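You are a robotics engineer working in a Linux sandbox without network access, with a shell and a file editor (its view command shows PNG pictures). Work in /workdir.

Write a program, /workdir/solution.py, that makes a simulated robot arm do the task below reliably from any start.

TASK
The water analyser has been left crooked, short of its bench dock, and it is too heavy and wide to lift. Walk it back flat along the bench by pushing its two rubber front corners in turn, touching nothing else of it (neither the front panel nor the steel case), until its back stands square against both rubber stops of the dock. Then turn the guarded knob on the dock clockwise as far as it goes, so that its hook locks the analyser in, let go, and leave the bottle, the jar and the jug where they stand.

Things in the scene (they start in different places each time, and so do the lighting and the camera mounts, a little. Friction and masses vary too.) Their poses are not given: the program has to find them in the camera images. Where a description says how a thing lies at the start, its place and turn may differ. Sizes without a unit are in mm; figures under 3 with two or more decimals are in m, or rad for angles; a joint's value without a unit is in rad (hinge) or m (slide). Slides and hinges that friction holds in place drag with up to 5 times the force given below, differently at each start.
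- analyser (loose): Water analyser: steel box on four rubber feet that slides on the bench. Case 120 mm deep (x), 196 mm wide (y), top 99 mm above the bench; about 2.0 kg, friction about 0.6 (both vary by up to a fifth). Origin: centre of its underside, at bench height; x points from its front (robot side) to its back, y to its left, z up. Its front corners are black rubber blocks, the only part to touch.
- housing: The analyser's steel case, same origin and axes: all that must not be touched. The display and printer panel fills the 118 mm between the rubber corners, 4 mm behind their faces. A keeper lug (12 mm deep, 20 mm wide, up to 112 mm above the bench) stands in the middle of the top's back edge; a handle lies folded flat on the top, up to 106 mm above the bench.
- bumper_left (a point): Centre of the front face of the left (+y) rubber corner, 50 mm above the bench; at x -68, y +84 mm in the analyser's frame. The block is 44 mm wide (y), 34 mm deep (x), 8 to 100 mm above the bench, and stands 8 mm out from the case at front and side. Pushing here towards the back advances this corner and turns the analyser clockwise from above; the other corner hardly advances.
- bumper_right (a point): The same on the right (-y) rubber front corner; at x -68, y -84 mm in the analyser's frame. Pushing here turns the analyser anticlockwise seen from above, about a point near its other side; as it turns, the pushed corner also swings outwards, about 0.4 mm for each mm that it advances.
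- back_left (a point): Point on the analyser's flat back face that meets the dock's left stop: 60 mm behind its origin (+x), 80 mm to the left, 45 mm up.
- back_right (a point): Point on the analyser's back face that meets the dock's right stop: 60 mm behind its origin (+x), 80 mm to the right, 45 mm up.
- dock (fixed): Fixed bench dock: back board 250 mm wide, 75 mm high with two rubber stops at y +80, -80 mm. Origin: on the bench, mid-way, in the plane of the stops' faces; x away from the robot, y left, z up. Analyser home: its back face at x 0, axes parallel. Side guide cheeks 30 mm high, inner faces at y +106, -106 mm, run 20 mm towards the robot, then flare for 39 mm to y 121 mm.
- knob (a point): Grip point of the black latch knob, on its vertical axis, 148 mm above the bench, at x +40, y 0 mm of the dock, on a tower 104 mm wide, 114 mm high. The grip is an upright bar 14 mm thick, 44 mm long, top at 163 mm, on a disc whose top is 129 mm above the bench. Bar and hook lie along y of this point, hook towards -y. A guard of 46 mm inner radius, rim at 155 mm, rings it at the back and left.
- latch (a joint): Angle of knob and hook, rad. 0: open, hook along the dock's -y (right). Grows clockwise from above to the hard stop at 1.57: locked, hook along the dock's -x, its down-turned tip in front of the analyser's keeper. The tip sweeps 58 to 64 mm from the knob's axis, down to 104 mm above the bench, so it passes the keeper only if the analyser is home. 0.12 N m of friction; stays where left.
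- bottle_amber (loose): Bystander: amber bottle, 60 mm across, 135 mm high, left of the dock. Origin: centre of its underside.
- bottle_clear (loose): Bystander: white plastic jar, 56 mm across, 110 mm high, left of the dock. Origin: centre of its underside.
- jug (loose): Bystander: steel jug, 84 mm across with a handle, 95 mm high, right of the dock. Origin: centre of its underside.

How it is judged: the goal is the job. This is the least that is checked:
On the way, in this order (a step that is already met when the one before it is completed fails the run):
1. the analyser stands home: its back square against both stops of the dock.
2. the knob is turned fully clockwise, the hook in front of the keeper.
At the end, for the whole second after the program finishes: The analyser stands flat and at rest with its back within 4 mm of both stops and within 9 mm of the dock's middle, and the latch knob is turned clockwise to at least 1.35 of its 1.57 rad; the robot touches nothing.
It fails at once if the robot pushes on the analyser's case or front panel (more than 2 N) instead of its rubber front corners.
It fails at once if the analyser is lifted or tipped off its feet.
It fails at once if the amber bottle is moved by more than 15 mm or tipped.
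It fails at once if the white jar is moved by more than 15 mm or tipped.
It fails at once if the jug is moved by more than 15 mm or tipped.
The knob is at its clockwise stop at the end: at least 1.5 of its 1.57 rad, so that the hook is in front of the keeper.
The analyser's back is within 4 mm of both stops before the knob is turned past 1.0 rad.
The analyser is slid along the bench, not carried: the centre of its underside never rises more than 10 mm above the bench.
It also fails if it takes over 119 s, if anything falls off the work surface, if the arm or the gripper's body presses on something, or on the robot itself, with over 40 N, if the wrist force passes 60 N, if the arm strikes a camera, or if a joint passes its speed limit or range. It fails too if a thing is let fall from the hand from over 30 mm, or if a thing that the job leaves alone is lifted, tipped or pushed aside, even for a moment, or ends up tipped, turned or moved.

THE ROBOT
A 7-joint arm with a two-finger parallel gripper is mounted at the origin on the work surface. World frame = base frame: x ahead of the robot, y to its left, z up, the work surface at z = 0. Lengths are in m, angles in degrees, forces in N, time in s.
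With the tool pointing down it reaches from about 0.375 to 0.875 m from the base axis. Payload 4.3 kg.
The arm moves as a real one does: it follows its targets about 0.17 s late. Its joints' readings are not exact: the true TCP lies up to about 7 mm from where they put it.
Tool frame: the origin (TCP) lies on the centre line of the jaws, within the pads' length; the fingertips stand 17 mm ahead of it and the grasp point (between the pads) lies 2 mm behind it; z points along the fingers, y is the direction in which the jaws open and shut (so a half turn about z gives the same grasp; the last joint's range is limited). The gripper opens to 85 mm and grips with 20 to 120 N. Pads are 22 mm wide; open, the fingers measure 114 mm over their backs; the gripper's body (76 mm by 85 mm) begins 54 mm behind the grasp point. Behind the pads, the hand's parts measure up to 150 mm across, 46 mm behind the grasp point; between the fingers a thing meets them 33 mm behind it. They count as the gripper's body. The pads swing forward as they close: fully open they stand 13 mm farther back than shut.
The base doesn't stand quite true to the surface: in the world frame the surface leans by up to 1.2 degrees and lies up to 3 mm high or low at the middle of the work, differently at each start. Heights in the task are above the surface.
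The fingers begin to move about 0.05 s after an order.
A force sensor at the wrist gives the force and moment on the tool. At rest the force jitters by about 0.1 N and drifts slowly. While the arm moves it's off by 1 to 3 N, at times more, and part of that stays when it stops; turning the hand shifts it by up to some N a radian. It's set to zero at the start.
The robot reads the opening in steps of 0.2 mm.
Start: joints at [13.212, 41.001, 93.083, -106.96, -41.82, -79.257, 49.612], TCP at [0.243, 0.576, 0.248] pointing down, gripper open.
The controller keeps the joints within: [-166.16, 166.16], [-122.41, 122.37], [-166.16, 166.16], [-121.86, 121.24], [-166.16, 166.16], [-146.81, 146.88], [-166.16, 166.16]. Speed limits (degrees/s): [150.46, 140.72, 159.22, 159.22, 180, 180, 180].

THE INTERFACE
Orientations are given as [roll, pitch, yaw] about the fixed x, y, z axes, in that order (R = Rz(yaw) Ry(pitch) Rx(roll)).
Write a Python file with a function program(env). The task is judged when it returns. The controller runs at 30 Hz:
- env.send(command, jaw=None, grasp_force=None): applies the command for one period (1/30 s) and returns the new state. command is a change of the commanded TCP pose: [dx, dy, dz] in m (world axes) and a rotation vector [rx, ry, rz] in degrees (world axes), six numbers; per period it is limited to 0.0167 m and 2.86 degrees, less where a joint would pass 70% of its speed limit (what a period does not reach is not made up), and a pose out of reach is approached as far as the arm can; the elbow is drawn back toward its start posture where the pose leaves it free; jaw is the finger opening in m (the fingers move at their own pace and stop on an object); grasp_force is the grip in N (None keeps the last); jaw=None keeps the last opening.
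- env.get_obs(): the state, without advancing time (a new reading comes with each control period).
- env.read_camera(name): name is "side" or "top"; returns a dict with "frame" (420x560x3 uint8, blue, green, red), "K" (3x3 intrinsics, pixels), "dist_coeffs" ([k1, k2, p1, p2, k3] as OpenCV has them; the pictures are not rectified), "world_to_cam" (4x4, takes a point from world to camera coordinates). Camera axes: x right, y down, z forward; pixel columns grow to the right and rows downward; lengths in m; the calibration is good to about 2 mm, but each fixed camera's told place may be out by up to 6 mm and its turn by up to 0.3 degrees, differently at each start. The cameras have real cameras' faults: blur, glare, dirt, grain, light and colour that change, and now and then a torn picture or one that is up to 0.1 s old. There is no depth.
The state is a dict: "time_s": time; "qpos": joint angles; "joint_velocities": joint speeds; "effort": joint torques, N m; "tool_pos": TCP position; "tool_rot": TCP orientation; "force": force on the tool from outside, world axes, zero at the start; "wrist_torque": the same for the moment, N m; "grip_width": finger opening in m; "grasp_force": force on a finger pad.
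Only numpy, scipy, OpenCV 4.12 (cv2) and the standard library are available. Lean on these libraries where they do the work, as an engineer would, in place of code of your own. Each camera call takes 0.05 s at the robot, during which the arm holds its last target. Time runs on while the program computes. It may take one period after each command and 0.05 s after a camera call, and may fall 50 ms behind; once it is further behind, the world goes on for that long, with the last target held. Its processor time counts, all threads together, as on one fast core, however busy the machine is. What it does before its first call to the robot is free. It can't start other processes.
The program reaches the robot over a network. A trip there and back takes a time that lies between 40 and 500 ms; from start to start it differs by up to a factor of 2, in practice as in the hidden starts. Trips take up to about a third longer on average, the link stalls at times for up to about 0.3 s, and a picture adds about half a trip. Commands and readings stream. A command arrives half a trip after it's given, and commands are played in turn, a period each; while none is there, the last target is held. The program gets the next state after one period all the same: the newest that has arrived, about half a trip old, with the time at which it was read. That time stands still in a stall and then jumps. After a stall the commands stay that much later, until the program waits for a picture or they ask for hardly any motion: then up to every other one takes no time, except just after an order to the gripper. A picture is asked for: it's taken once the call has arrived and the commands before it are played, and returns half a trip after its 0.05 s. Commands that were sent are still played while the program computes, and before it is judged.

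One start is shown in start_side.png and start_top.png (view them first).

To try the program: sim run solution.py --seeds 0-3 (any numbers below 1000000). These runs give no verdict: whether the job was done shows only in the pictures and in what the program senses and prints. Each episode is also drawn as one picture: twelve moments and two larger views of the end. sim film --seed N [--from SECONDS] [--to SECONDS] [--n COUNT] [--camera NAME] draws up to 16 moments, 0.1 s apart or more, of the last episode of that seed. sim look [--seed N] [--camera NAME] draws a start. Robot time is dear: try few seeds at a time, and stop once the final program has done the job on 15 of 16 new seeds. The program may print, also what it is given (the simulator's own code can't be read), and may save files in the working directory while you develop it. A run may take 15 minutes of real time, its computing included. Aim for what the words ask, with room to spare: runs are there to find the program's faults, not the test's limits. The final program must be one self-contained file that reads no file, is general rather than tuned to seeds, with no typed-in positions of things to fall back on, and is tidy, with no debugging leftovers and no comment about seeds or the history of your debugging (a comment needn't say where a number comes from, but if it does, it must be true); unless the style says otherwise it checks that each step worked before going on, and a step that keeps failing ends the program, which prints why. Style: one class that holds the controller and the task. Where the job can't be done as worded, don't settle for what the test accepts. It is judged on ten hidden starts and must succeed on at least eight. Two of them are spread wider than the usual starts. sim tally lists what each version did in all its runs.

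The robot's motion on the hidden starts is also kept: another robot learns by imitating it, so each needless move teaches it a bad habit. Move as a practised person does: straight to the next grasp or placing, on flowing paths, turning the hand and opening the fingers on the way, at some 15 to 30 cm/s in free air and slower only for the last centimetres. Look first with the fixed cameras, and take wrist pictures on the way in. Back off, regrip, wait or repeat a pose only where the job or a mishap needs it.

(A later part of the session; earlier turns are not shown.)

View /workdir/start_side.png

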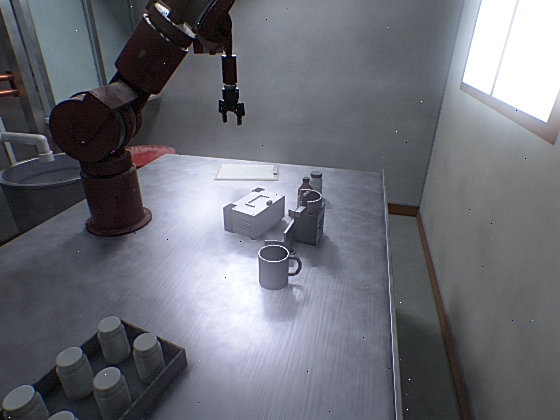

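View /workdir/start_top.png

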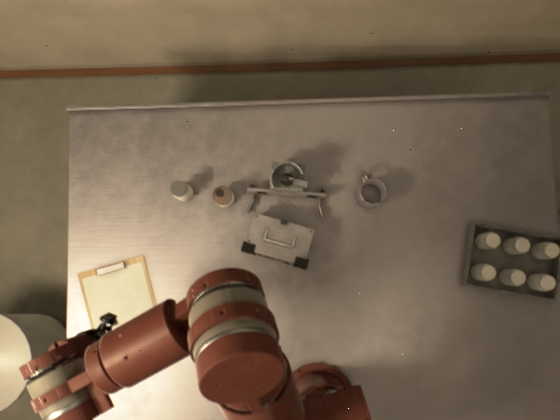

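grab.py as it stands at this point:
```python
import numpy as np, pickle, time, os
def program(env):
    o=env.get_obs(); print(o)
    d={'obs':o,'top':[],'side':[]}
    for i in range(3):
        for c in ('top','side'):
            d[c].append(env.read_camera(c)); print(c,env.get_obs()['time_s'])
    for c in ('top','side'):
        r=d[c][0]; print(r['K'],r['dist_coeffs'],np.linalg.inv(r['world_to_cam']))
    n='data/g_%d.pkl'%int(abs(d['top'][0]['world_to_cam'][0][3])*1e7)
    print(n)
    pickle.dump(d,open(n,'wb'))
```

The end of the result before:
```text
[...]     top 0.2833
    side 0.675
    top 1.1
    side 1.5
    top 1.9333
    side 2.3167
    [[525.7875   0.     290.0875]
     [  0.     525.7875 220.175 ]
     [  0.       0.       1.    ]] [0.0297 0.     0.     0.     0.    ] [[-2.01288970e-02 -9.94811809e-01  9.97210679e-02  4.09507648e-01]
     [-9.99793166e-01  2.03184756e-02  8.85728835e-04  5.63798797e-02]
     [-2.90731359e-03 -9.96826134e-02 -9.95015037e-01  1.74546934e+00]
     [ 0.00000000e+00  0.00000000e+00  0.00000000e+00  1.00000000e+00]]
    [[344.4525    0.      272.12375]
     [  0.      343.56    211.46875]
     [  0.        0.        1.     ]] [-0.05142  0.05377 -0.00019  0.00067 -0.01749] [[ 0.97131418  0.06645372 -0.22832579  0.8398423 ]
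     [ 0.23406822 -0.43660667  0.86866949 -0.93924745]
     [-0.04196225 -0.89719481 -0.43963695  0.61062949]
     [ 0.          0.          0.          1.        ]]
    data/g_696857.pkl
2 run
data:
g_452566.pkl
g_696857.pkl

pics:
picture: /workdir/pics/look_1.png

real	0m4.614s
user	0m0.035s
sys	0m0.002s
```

```bash
cd /workdir; sed -i 's/; print(o)//; s/; print(c,env.*//; s/; print(r\[.*//' grab.py; sim run grab.py --seeds 2-13 | grep -E "seed|data/" | tee g.log; mv data/g_452566.pkl data/s0.pkl; mv data/g_696857.pkl data/s1.pkl; i=2; for f in $(grep -o 'data/.*' g.log); do mv $f data/s$i.pkl; i=$((i+1)); done; sim tally
cat > crop.py <<'E'
import pickle,cv2,numpy as np
def proj(c,P):
    T=np.array(c['world_to_cam']); return cv2.projectPoints(np.array(P,float).reshape(-1,3),cv2.Rodrigues(T[:3,:3])[0],T[:3,3],np.array(c['K']),np.array(c['dist_coeffs']))[0].reshape(-1,2)
if __name__=='__main__':
  for cam in ('top','side'):
    ims=[]
    for s in range(12):
        d=pickle.load(open(f'data/s{s}.pkl','rb'));c=d[cam][0]
        u,v=proj(c,[.6,0,.05])[0].astype(int)
        im=c['frame'][v-80:v+80,u-100:u+100]
        ims.append(cv2.resize(im,None,fx=2.5,fy=2.5,interpolation=cv2.INTER_CUBIC))
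    cv2.imwrite(f'pics/all_{cam}.png',np.vstack([np.hstack(ims[i:i+4]) for i in (0,4,8)]))
E
python3 crop.py
```

View /workdir/pics/look_1.png

View /workdir/pics/all_top.png

View /workdir/pics/all_side.png

```text
seed 2: ran (4.92 s)
    data/g_323508.pkl
seed 3: ran (3.63 s)
    data/g_520691.pkl
seed 4: ran (4.68 s)
    data/g_536384.pkl
seed 5: ran (3.58 s)
    data/g_525329.pkl
seed 6: ran (4.55 s)
    data/g_286674.pkl
seed 7: ran (4.3 s)
    data/g_476788.pkl
seed 8: ran (3.97 s)
    data/g_188303.pkl
seed 9: ran (4.48 s)
    data/g_633739.pkl
seed 10: ran (4.88 s)
    data/g_249930.pkl
seed 11: ran (3.59 s)
    data/g_661819.pkl
seed 12: ran (5.14 s)
    data/g_425594.pkl
seed 13: ran (3.59 s)
    data/g_600288.pkl
version 1, grab.py: 2 runs, on seeds 0-1; peak wrist force 0 N, highest fall 0 mm, largest shift of a thing to be left alone 0 mm
version 2, grab.py: 12 runs, on seeds 2-13; peak wrist force 0 N, highest fall 0 mm, largest shift of a thing to be left alone 0 mm
The program as it stands hasn't run.
```

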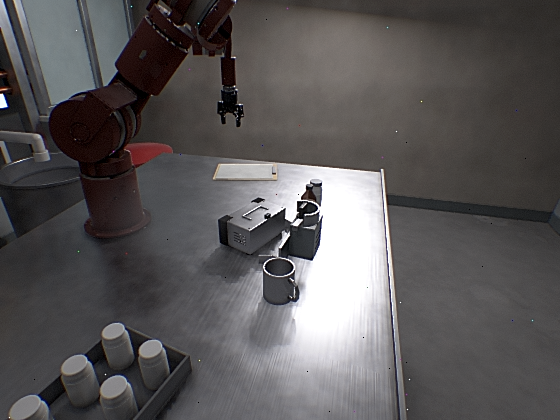

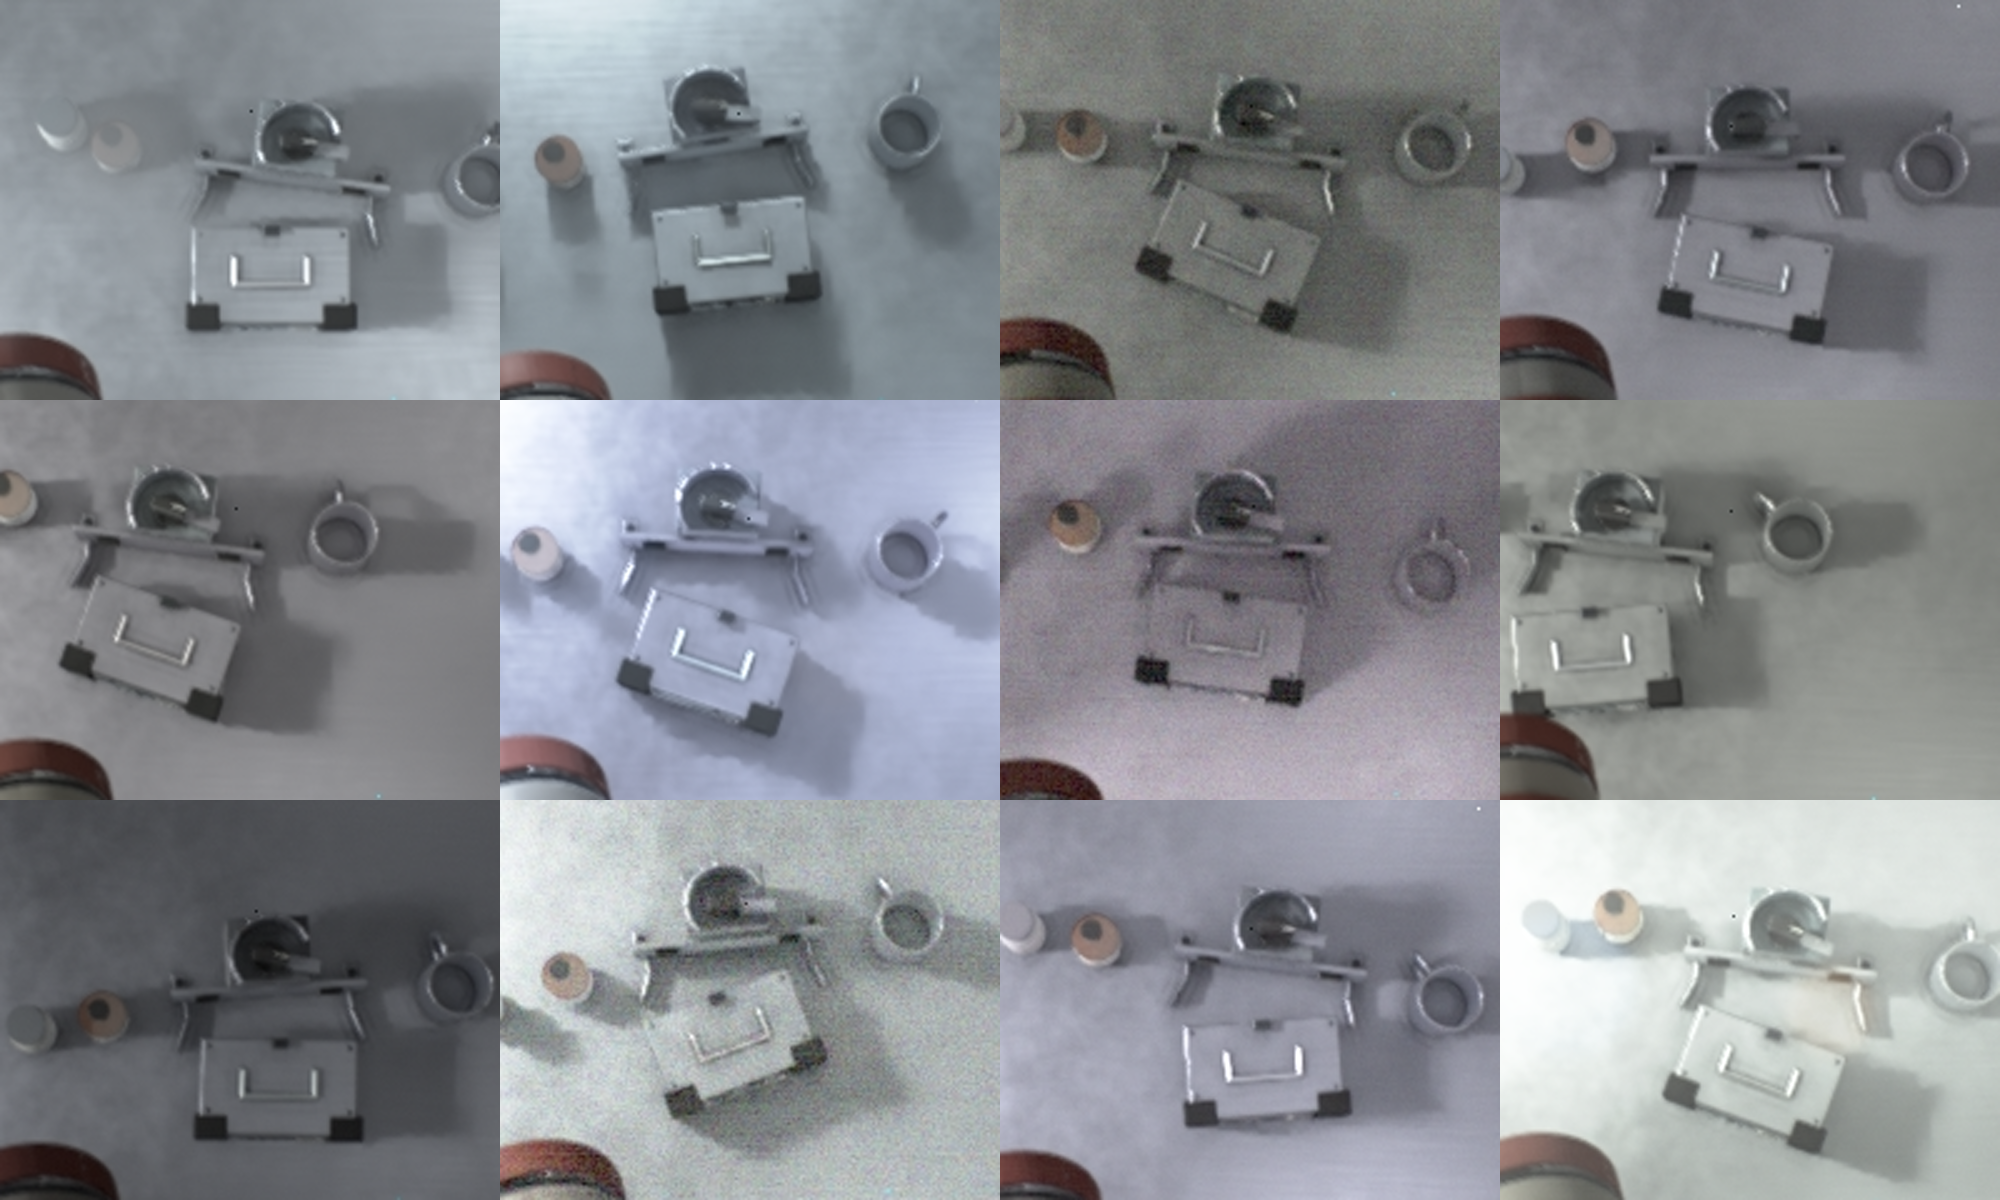

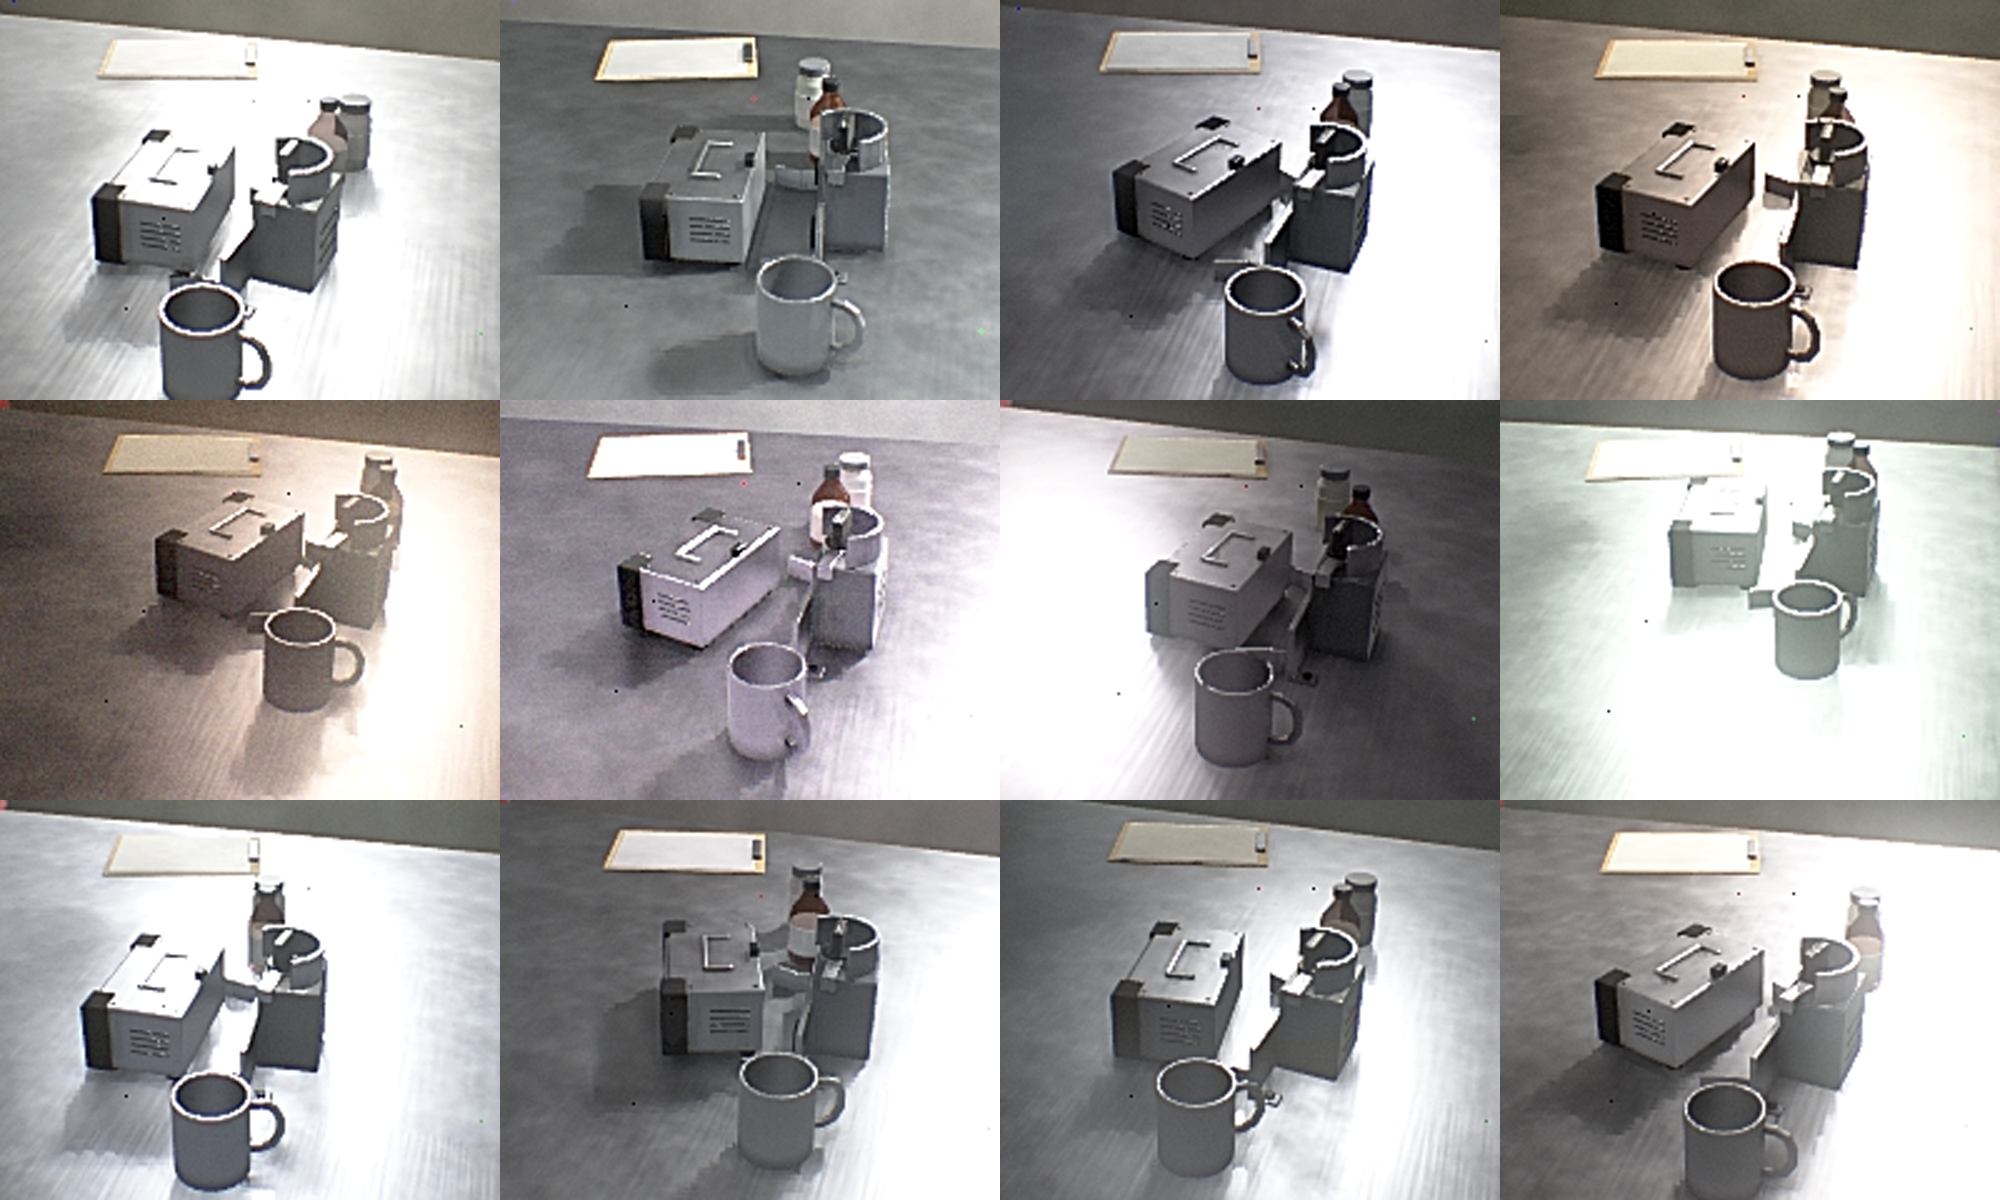

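```bash
cd /workdir; cat > rect.py <<'E'
import pickle,cv2,numpy as np
from crop import proj
def rect(c,img,pose,z,xr,yr,res):
    xs=np.arange(xr[1],xr[0],-res);ys=np.arange(yr[1],yr[0],-res)
    X,Y=np.meshgrid(xs,ys,indexing='ij');co,si=np.cos(pose[2]),np.sin(pose[2])
    P=np.stack([pose[0]+co*X-si*Y,pose[1]+si*X+co*Y,0*X+z],-1)
    uv=proj(c,P).reshape(*X.shape,2).astype(np.float32)
    return cv2.remap(img,uv[...,0],uv[...,1],cv2.INTER_CUBIC)
def avg(d,cam): return np.mean([c['frame'].astype(np.float32) for c in d[cam]],0)
if __name__=='__main__':
    ims=[];im2=[]
    for s in (1,3,4,5,10,11):
        d=pickle.load(open(f'data/s{s}.pkl','rb'));c=d['top'][0]
        ims.append(cv2.normalize(rect(c,avg(d,'top'),(0,0,0),.1,(.38,.78),(-.2,.2),.0006),None,0,255,cv2.NORM_MINMAX))
    for s in (1,3,5,6,9,12):
        d=pickle.load(open(f'data/s{s}.pkl','rb'));c=d['side'][0]
        u,v=proj(c,[.6,0,.07])[0].astype(int)
        im2.append(cv2.resize(255*(avg(d,'side')[v-55:v+55,u-65:u+65]/255)**.7,None,fx=5,fy=5,interpolation=cv2.INTER_CUBIC))
    cv2.imwrite('pics/r.png',np.vstack([np.hstack(ims[:3]),np.hstack(ims[3:])]))
    cv2.imwrite('pics/r2.png',np.vstack([np.hstack(im2[:3]),np.hstack(im2[3:])]))
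E
python3 rect.py; sim look --seed 1 --camera xx
```

View /workdir/pics/r.png

View /workdir/pics/r2.png

```text
[ WARN:0@0.911] global loadsave.cpp:1063 imwrite_ Unsupported depth image for selected encoder is fallbacked to CV_8U.
refused: cameras: side, top
```

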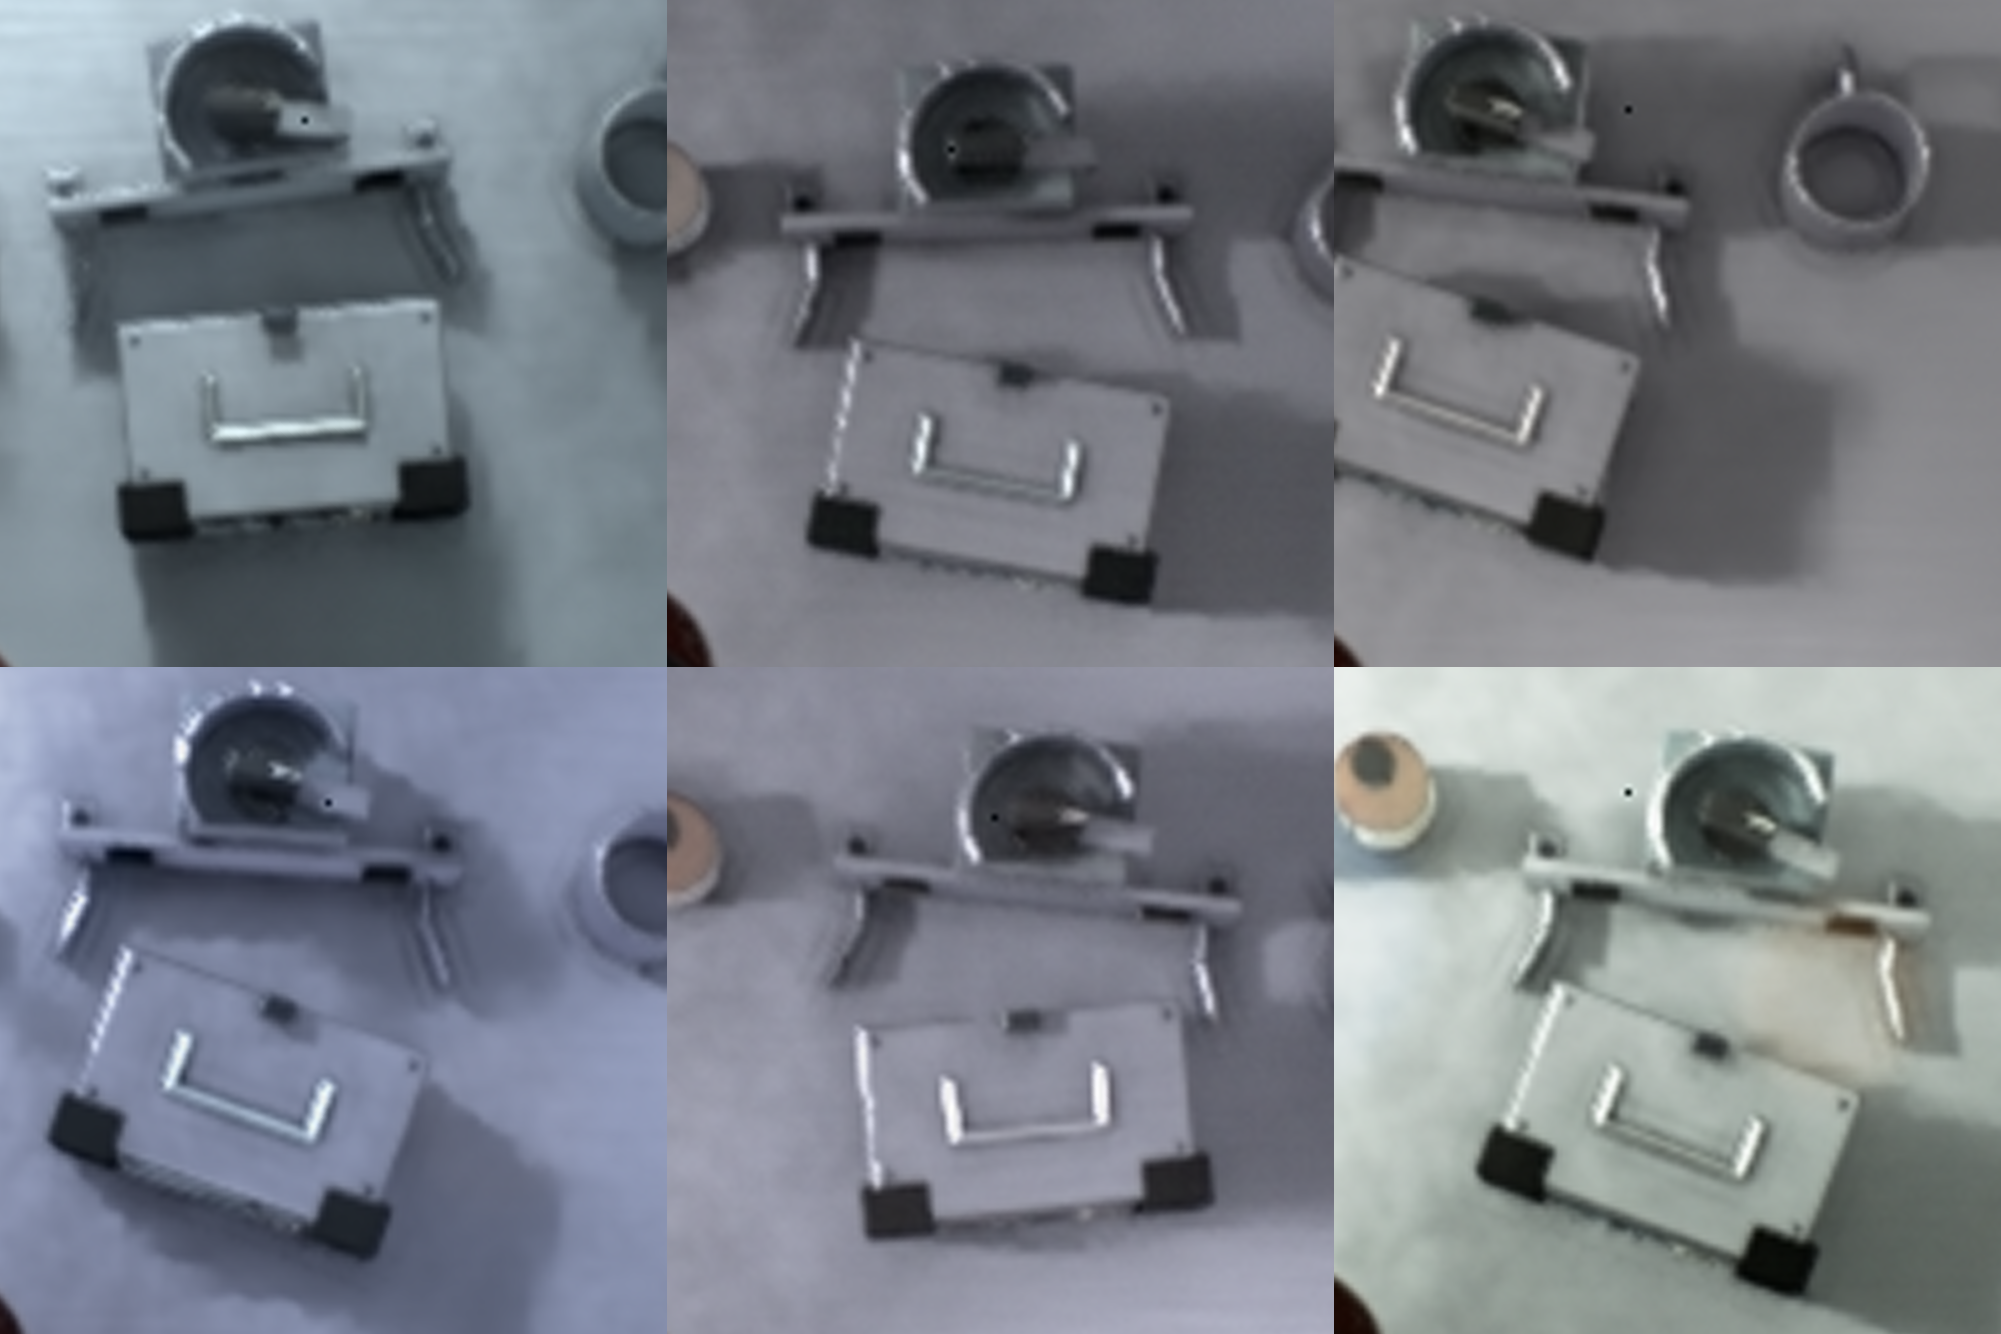

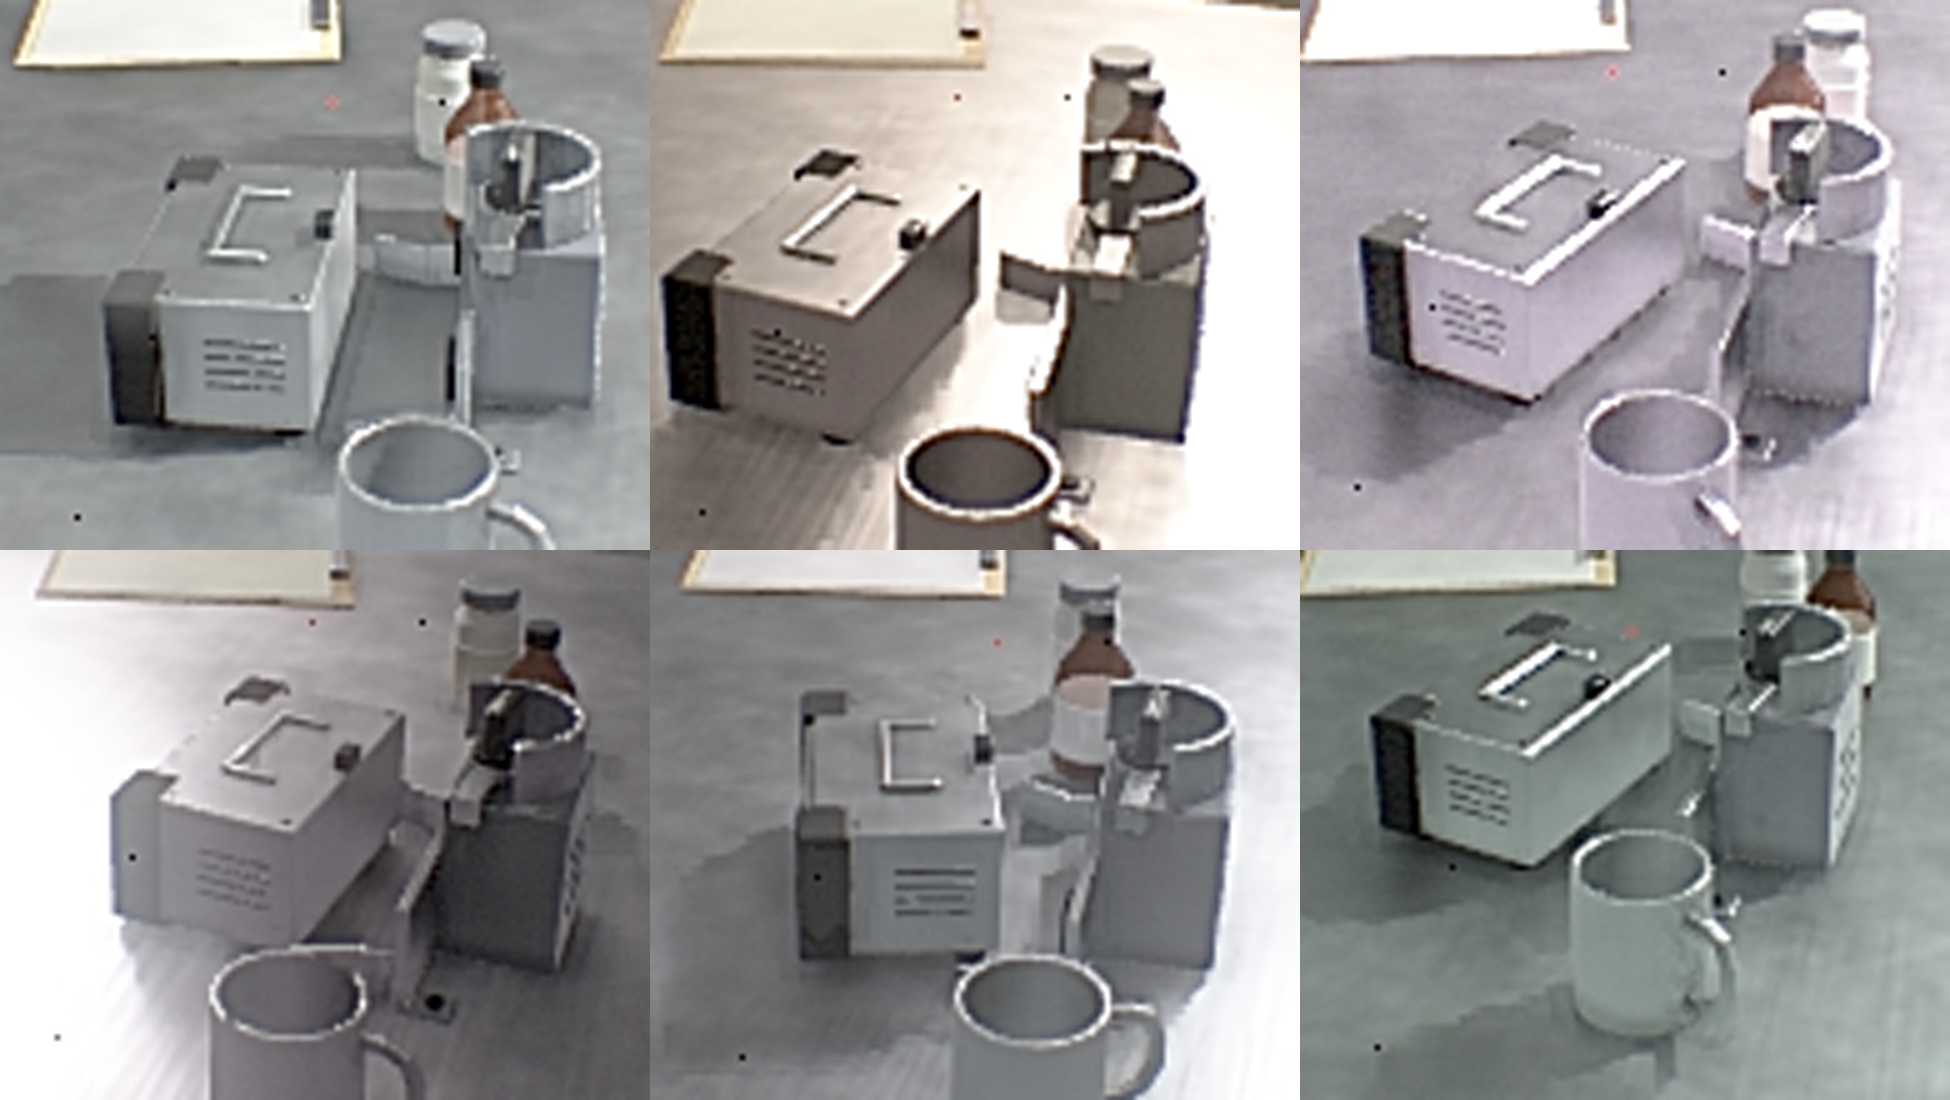

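```bash
cd /workdir; cat > probe.py <<'E'
import numpy as np, pickle
from scipy.spatial.transform import Rotation as R
def program(env):
    o=env.get_obs(); p=o['tool_pos'].copy(); r=R.from_euler('xyz',o['tool_rot'],degrees=True); log=[];pics=[]
    def go(P,yaw,tilt,T,jaw=0.):
        nonlocal p,r
        r1=R.from_euler('xyz',[180,-tilt,yaw],degrees=True); n=int(T*30)
        dp=np.array(P)-p; dr=(r1*r.inv()).as_rotvec(degrees=True)
        s=np.linspace(0,1,n+1); s=np.diff(3*s*s-2*s**3)
        for k in s: log.append(env.send(np.r_[dp*k,dr*k],jaw=jaw))
        for k in range(20): log.append(env.send(np.zeros(6)))
        p=np.array(P);r=r1
        a=env.read_camera('top');b=env.read_camera('side');o=env.get_obs();pics.append((a,b,o))
        print(P,yaw,tilt,o['tool_pos'].round(4),o['tool_rot'].round(1),o['qpos'].round(0),o['force'].round(1),o['grip_width'])
    go([.41,.2,.2],0,0,2.5)
    go([.41,.085,.065],0,0,1.5)
    go([.42,-.085,.065],0,0,1.5)
    go([.42,-.085,.065],0,20,1.5)
    go([.42,.085,.065],0,20,1.5)
    go([.42,.085,.17],0,20,1.5)
    go([.54,.085,.17],0,20,1.5)
    go([.54,-.085,.17],0,20,1.5)
    go([.70,.04,.25],90,0,2.5,.035)
    pickle.dump((log,pics),open('data/probe.pkl','wb'))
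E
sim run probe.py --seeds 1; python3 -c "
import pickle,cv2,numpy as np
l,p=pickle.load(open('data/probe.pkl','rb'))
for k in (0,1):
  im=[x[k]['frame'] for x in p]
  cv2.imwrite('pics/p%d.png'%k,np.vstack([np.hstack(im[i:i+3]) for i in (0,3,6)]))
"; ls pics
```

View /workdir/pics/p0.png

View /workdir/pics/p1.png

```text
seed 1: ran (30.47 s)
  peaks (forces smoothed over 0.04 s; joint_speed as a share of its limit): {'wrist_N': 1.22, 'joint_speed': 0.68}
  printed:
    [0.41, 0.2, 0.2] 0 0 [0.4099 0.2002 0.2004] [180.  -0.   0.] [   9.   15.   28. -122.  -10.  -46.   44.] [-0.9  0.5 -0.1] 0.0
    [0.41, 0.085, 0.065] 0 0 [0.41   0.0853 0.0654] [180.  -0.   0.] [  23.   34.   -7. -122.    9.  -24.   10.] [-1.4  0.2  0.1] 0.0
    [0.42, -0.085, 0.065] 0 0 [ 0.4199 -0.0847  0.0654] [180.  -0.   0.] [   0.   35.   -7. -120.    9.  -25.  -13.] [-1.   0.2  0.3] 0.0
    [0.42, -0.085, 0.065] 0 20 [ 0.4199 -0.0848  0.0653] [180. -20.  -0.] [  17.   52.  -49. -122.   98.  -41. -104.] [-1.3  0.4  0.1] 0.0
    [0.42, 0.085, 0.065] 0 20 [0.4209 0.0824 0.0654] [-1.8e+02 -2.0e+01 -1.0e-01] [  56.   78.  -75. -120.  107.  -63.  -70.] [-1.5  0.1 -0.5] 0.0
    [0.42, 0.085, 0.17] 0 20 [0.4212 0.0825 0.1704] [-1.8e+02 -2.0e+01 -1.0e-01] [  61.   65.  -80. -116.   88.  -59.  -57.] [-1.  -0.2 -0.2] 0.0
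    [0.54, 0.085, 0.17] 0 20 [0.5417 0.0826 0.1706] [-1.799e+02 -2.000e+01 -1.000e-01] [  44.   41.  -42. -105.   46.  -29.  -24.] [-1.4 -0.  -0.2] 0.0
    [0.54, -0.085, 0.17] 0 20 [ 0.5408 -0.0878  0.1704] [-1.80e+02 -1.99e+01 -1.00e-01] [   6.   28.  -16. -112.   26.  -23.  -29.] [-1.2  0.3 -0.1] 0.0
    [0.7, 0.04, 0.25] 90 0 [0.7009 0.037  0.2502] [180.    0.   89.9] [-30.  38.  62. -87. -34. -76. -55.] [ 0.7  0.5 -0.3] 0.03498
seed 1 drawn, picture: /workdir/pics/film_15_1.png
1 run
all_side.png
all_top.png
film_15_1.png
look_1.png
p0.png
p1.png
r.png
r2.png
```

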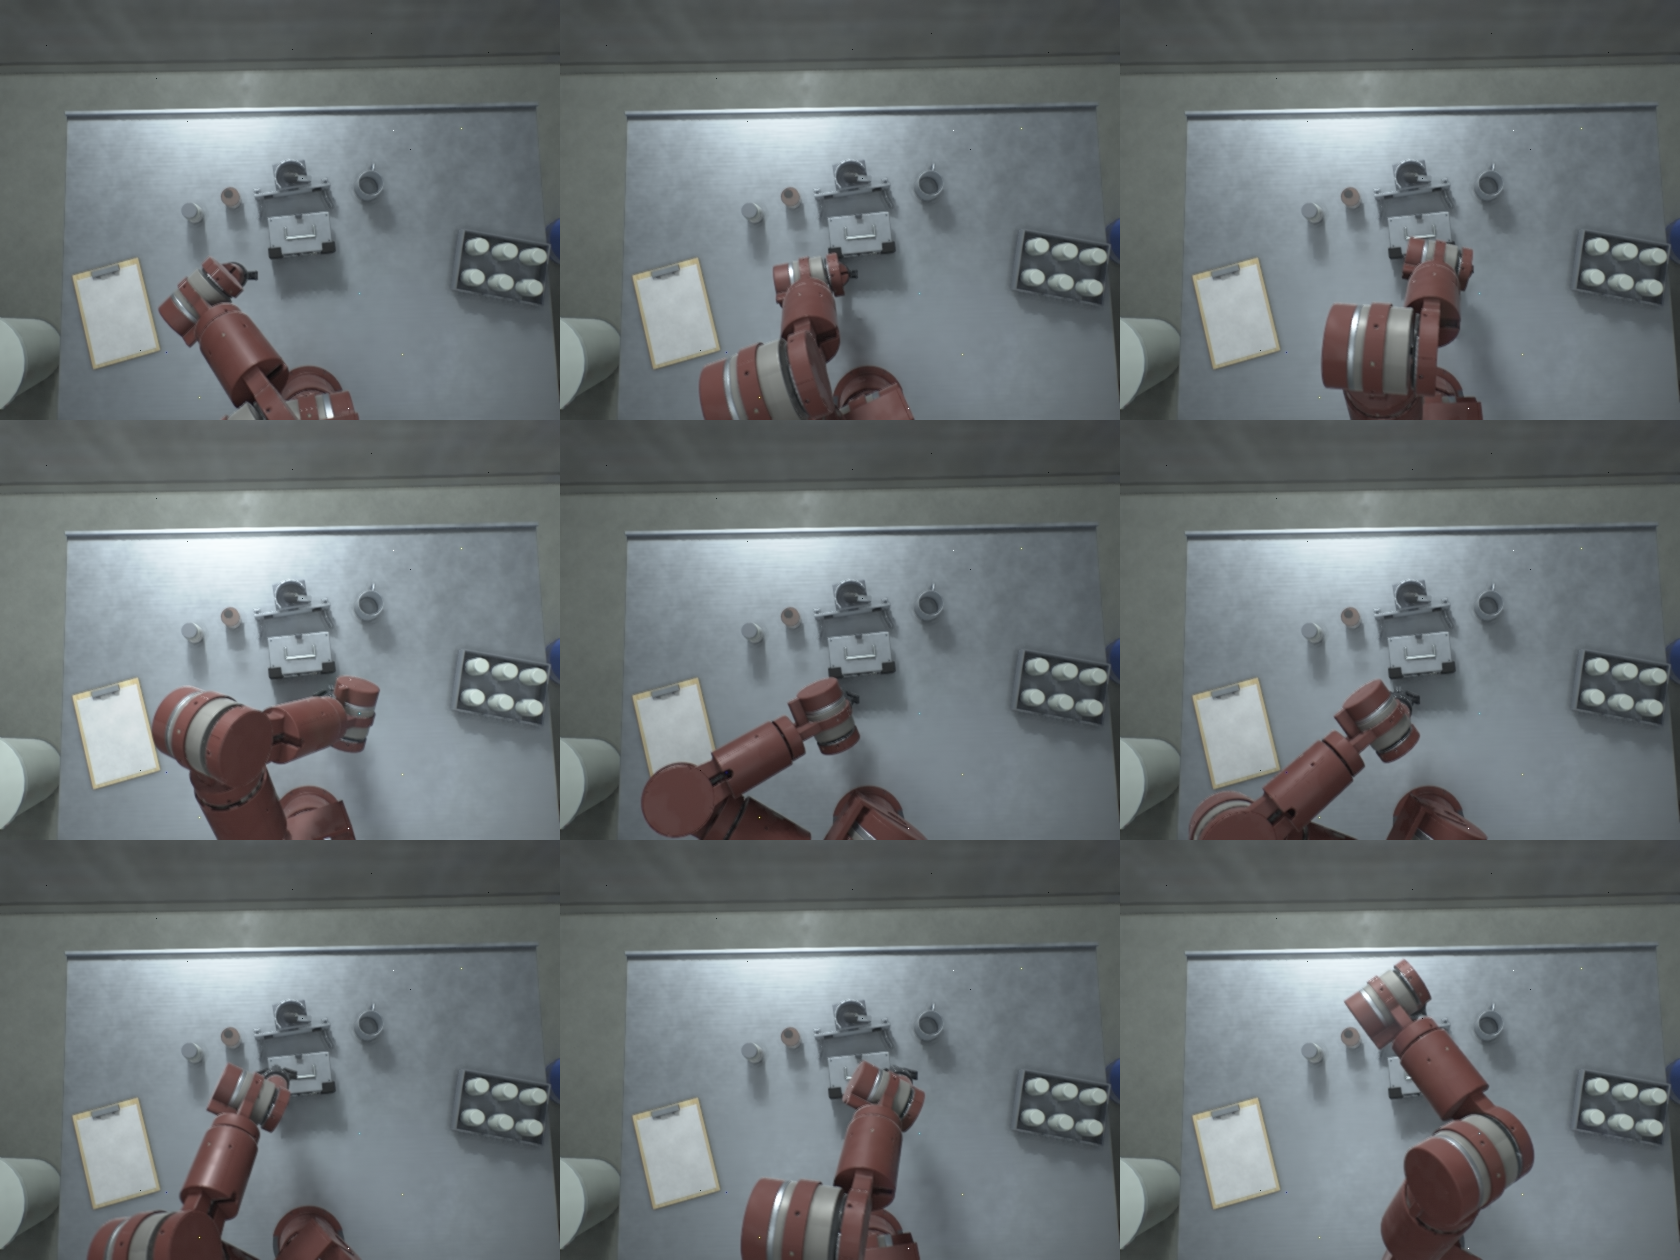

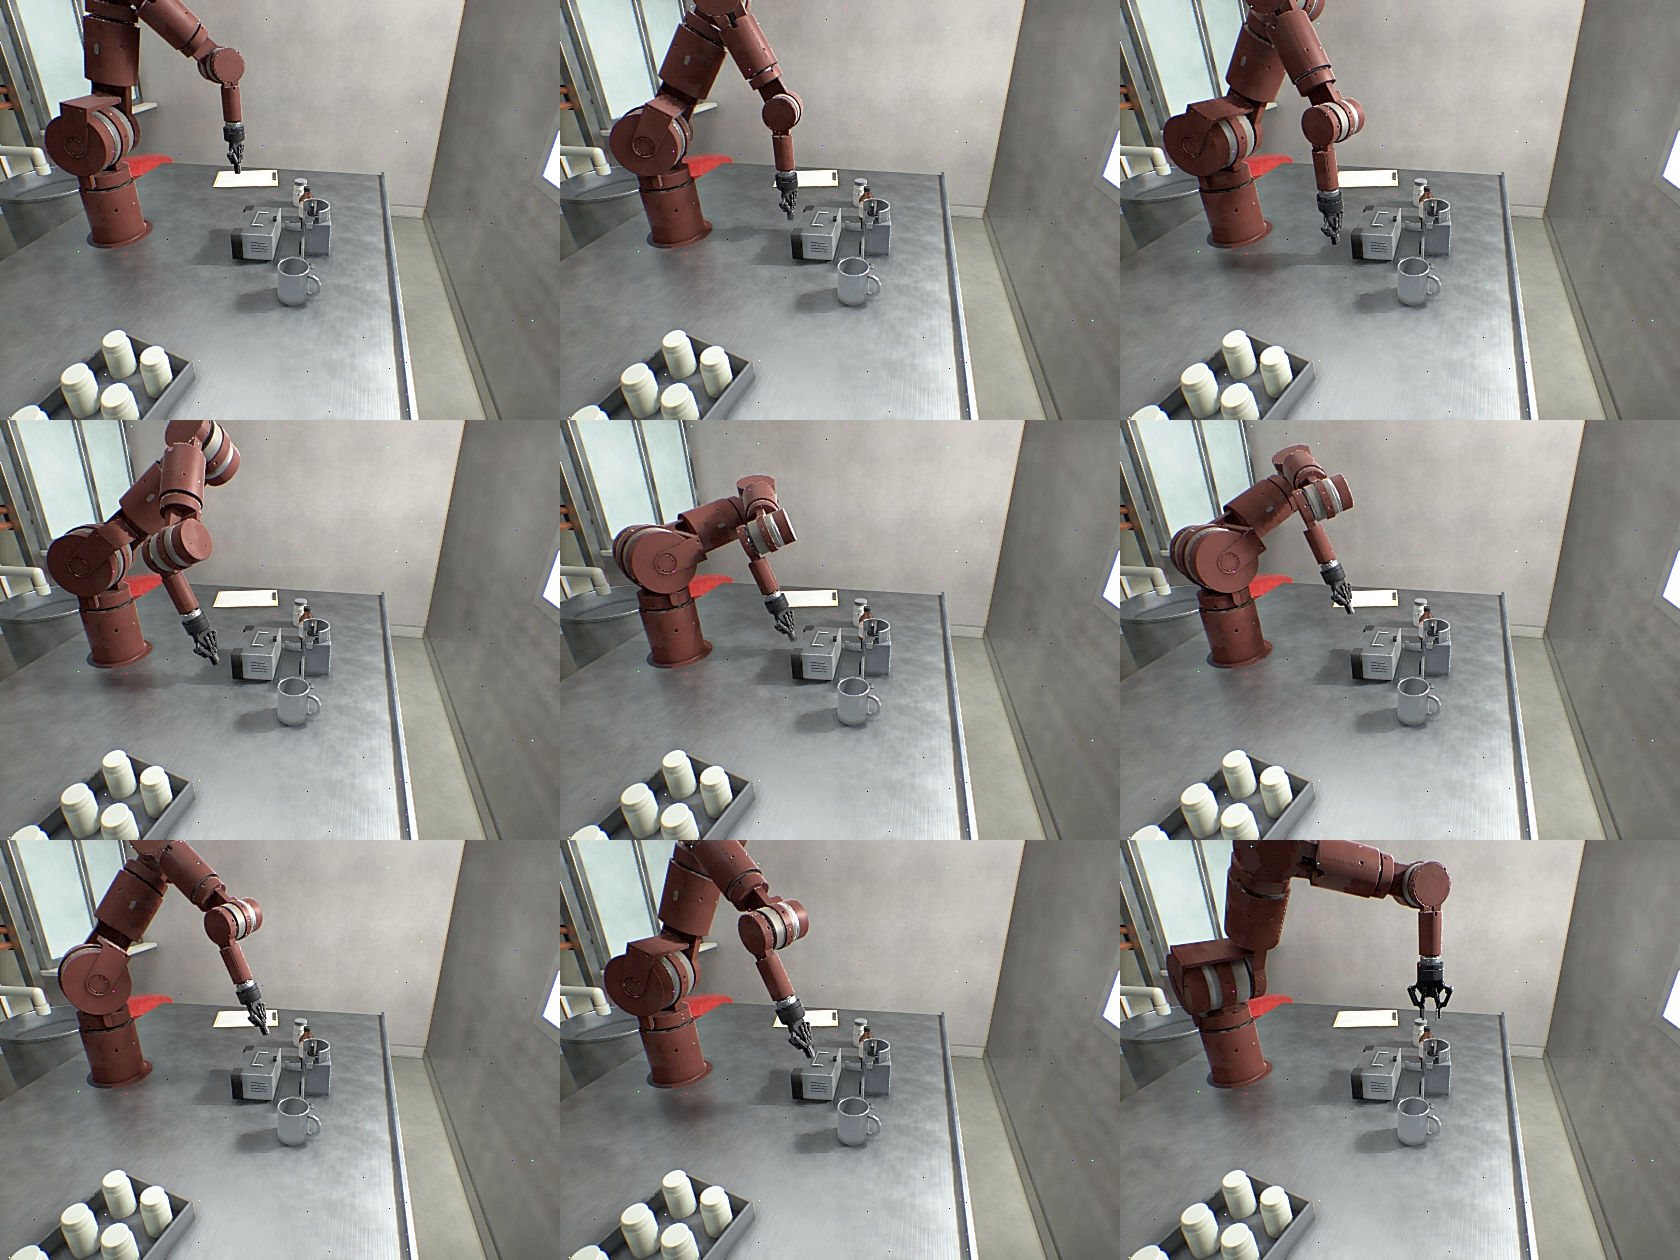

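```bash
cd /workdir; cat > kin.py <<'E'
import pickle,numpy as np
from scipy.optimize import least_squares
from scipy.spatial.transform import Rotation as R
def fk(q,p,sg,allp=False):
    q=np.atleast_2d(q);n=len(q);r=R.identity(n);t=np.zeros((n,3));pts=[]
    off=[(0,0,0),(p[0],0,p[1]),(p[2],0,0),(p[3],0,p[4]),(p[5],0,0),(p[6],0,p[7]),(p[8],0,0)]
    for i in range(7):
        t=t+r.apply(off[i]);pts.append(t);r=r*R.from_euler('zy'[i%2],sg[i]*q[:,i:i+1],degrees=True)
    t=t+r.apply((0,0,p[9]));r=r*R.from_euler('z',p[10])
    return (t,r,pts) if allp else (t,r)
if __name__=='__main__':
    l,_=pickle.load(open('data/probe.pkl','rb'));l=l[::6]
    q=np.array([o['qpos'] for o in l]);P=np.array([o['tool_pos'] for o in l]);Q=R.from_euler('xyz',[o['tool_rot'] for o in l],degrees=True)
    import itertools;res=[]
    for s in itertools.product((1,-1),repeat=3):
      sg=(1,1,s[0],-1,s[1],-1,s[2])
      for y in (0,3):
        def f(p):
            t,r=fk(q,p,sg);return np.r_[(t-P).ravel(),.3*(r*Q.inv()).as_rotvec().ravel()]
        o=least_squares(f,[0,.3,0,0,.5,0,0,.5,0,.3,y]);res.append((o.cost,sg,o.x.round(4)))
    res.sort(key=lambda a:a[0]);print(res[0]);pickle.dump(res[0],open('data/kin.pkl','wb'))
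    for o in l[:40]:print(o['time_s'],o['tool_pos'].round(3),o['qpos'].round(0),o['force'].round(1))
E
python3 kin.py
```

```text
(np.float64(0.24790206835698445), (1, 1, 1, -1, 1, -1, 1), array([ 0.1605,  0.1112, -0.0249, -0.0537,  0.4688,  0.1143,  0.0702,
        0.4647, -0.0753, -0.0474,  3.1415]))
0.0 [0.243 0.576 0.248] [  13.   41.   93. -107.  -42.  -79.   50.] [0. 0. 0.]
0.1167 [0.243 0.576 0.248] [  13.   41.   93. -107.  -42.  -79.   50.] [ 0.1 -0.  -0. ]
0.3083 [0.243 0.576 0.248] [  13.   41.   93. -107.  -42.  -79.   50.] [-0.3  0.6  0. ]
0.5 [0.246 0.57  0.248] [  12.   40.   93. -108.  -41.  -79.   51.] [-0.2  1.1  0.5]
0.675 [0.252 0.555 0.246] [  10.   39.   94. -110.  -40.  -77.   52.] [-0.5  0.5 -0.5]
0.9083 [0.266 0.525 0.242] [   5.   37.   95. -114.  -38.  -74.   56.] [-0.2  1.1 -0.4]
1.1083 [0.282 0.489 0.237] [   0.   33.   96. -118.  -36.  -70.   59.] [-0.9  0.6 -0.3]
1.3167 [0.295 0.45  0.23 ] [  -4.   27.   92. -121.  -30.  -63.   57.] [-1.5  0.8  0.8]
1.4917 [0.321 0.403 0.227] [   0.   18.   75. -122.  -22.  -56.   51.] [0.1 0.1 0.2]
1.7 [0.342 0.359 0.224] [   7.   14.   58. -122.  -16.  -51.   46.] [-1.3 -0.3 -0.2]
1.925 [0.361 0.312 0.216] [  11.   14.   44. -122.  -13.  -49.   43.] [0.1 0.1 0.3]
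2.1167 [0.378 0.274 0.211] [  12.   14.   37. -122.  -11.  -48.   43.] [-1.1  0.1 -0.5]
2.3167 [0.392 0.243 0.209] [  12.   14.   32. -122.  -10.  -47.   43.] [-0.3  0.3  0.4]
2.525 [0.402 0.217 0.204] [  10.   14.   30. -122.  -10.  -46.   43.] [-1.   0.4  0.5]
2.7 [0.407 0.203 0.2  ] [  10.   15.   29. -122.  -10.  -46.   43.] [-0.9 -0.2  0.2]
2.925 [0.408 0.2   0.2  ] [   9.   15.   28. -122.  -10.  -46.   44.] [-1.2  0.3  0. ]
3.9167 [0.41 0.2  0.2 ] [   9.   15.   28. -122.  -10.  -46.   44.] [-1.   0.5 -0. ]
4.1167 [0.41 0.2  0.2 ] [   9.   15.   28. -122.  -10.  -46.   44.] [-1.   0.5  0. ]
4.3167 [0.411 0.199 0.2  ] [   9.   15.   28. -122.  -10.  -45.   43.] [-0.8  0.4  0.2]
4.525 [0.411 0.19  0.19 ] [  12.   16.   23. -122.   -9.  -44.   41.] [-0.2  0.7  0.3]
4.725 [0.411 0.175 0.173] [  16.   18.   17. -122.   -8.  -41.   38.] [-0.8  0.1  0.5]
4.9167 [0.411 0.158 0.152] [  20.   21.    9. -122.   -5.  -37.   33.] [-1.2  0.5 -0.3]
5.1333 [0.41  0.133 0.123] [  23.   26.    2. -122.   -1.  -33.   26.] [-0.5  0.2  0.2]
5.325 [0.41  0.112 0.098] [  24.   29.   -3. -122.    3.  -29.   19.] [-1.6 -0.   0.3]
5.5167 [0.409 0.097 0.079] [  24.   32.   -6. -122.    6.  -26.   14.] [-0.9  0.2  0.4]
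5.725 [0.409 0.087 0.067] [  24.   34.   -7. -122.    9.  -25.   11.] [-1.1  0.  -0.3]
5.9167 [0.41  0.086 0.065] [  23.   34.   -7. -122.    9.  -25.   10.] [-1.2  0.1 -0. ]
6.9917 [0.41  0.085 0.065] [  23.   34.   -7. -122.    9.  -24.   10.] [-1.3  0.4 -0. ]
7.15 [0.41  0.085 0.065] [  23.   34.   -7. -122.    9.  -24.   10.] [-1.3  0.3  0.1]
7.4 [0.41  0.084 0.065] [  23.   34.   -7. -122.    9.  -24.    9.] [-1.   0.4  0. ]
7.5833 [0.412 0.07  0.066] [  22.   34.   -7. -122.   10.  -24.    7.] [-1.1  0.5 -0.1]
7.7833 [0.414 0.047 0.067] [  19.   34.   -8. -122.   11.  -24.    3.] [-1.2 -0.3  0.4]
7.9917 [0.415 0.015 0.066] [  15.   34.   -8. -122.   11.  -24.   -2.] [-1.2  0.7  0.8]
8.1917 [ 0.417 -0.021  0.067] [  10.   34.   -8. -121.   11.  -24.   -6.] [-1.   0.9 -0.5]
8.3833 [ 0.42  -0.051  0.067] [   5.   34.   -8. -121.   10.  -24.   -9.] [-1.1  0.3  0.5]
8.575 [ 0.421 -0.074  0.067] [   2.   35.   -7. -121.    9.  -25.  -12.] [-0.6 -0.2 -0.4]
8.7917 [ 0.421 -0.084  0.066] [   0.   35.   -7. -120.    9.  -25.  -13.] [-0.8  0.3 -0. ]
8.9917 [ 0.42  -0.084  0.065] [   0.   35.   -7. -120.    9.  -25.  -13.] [-1.1  0.4 -0. ]
10.0333 [ 0.42  -0.085  0.065] [   0.   35.   -7. -120.    9.  -25.  -13.] [-1.1  0.2  0.2]
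10.2333 [ 0.42  -0.085  0.065] [   0.   35.   -7. -120.    9.  -25.  -13.] [-1.2  0.2  0.3]
```

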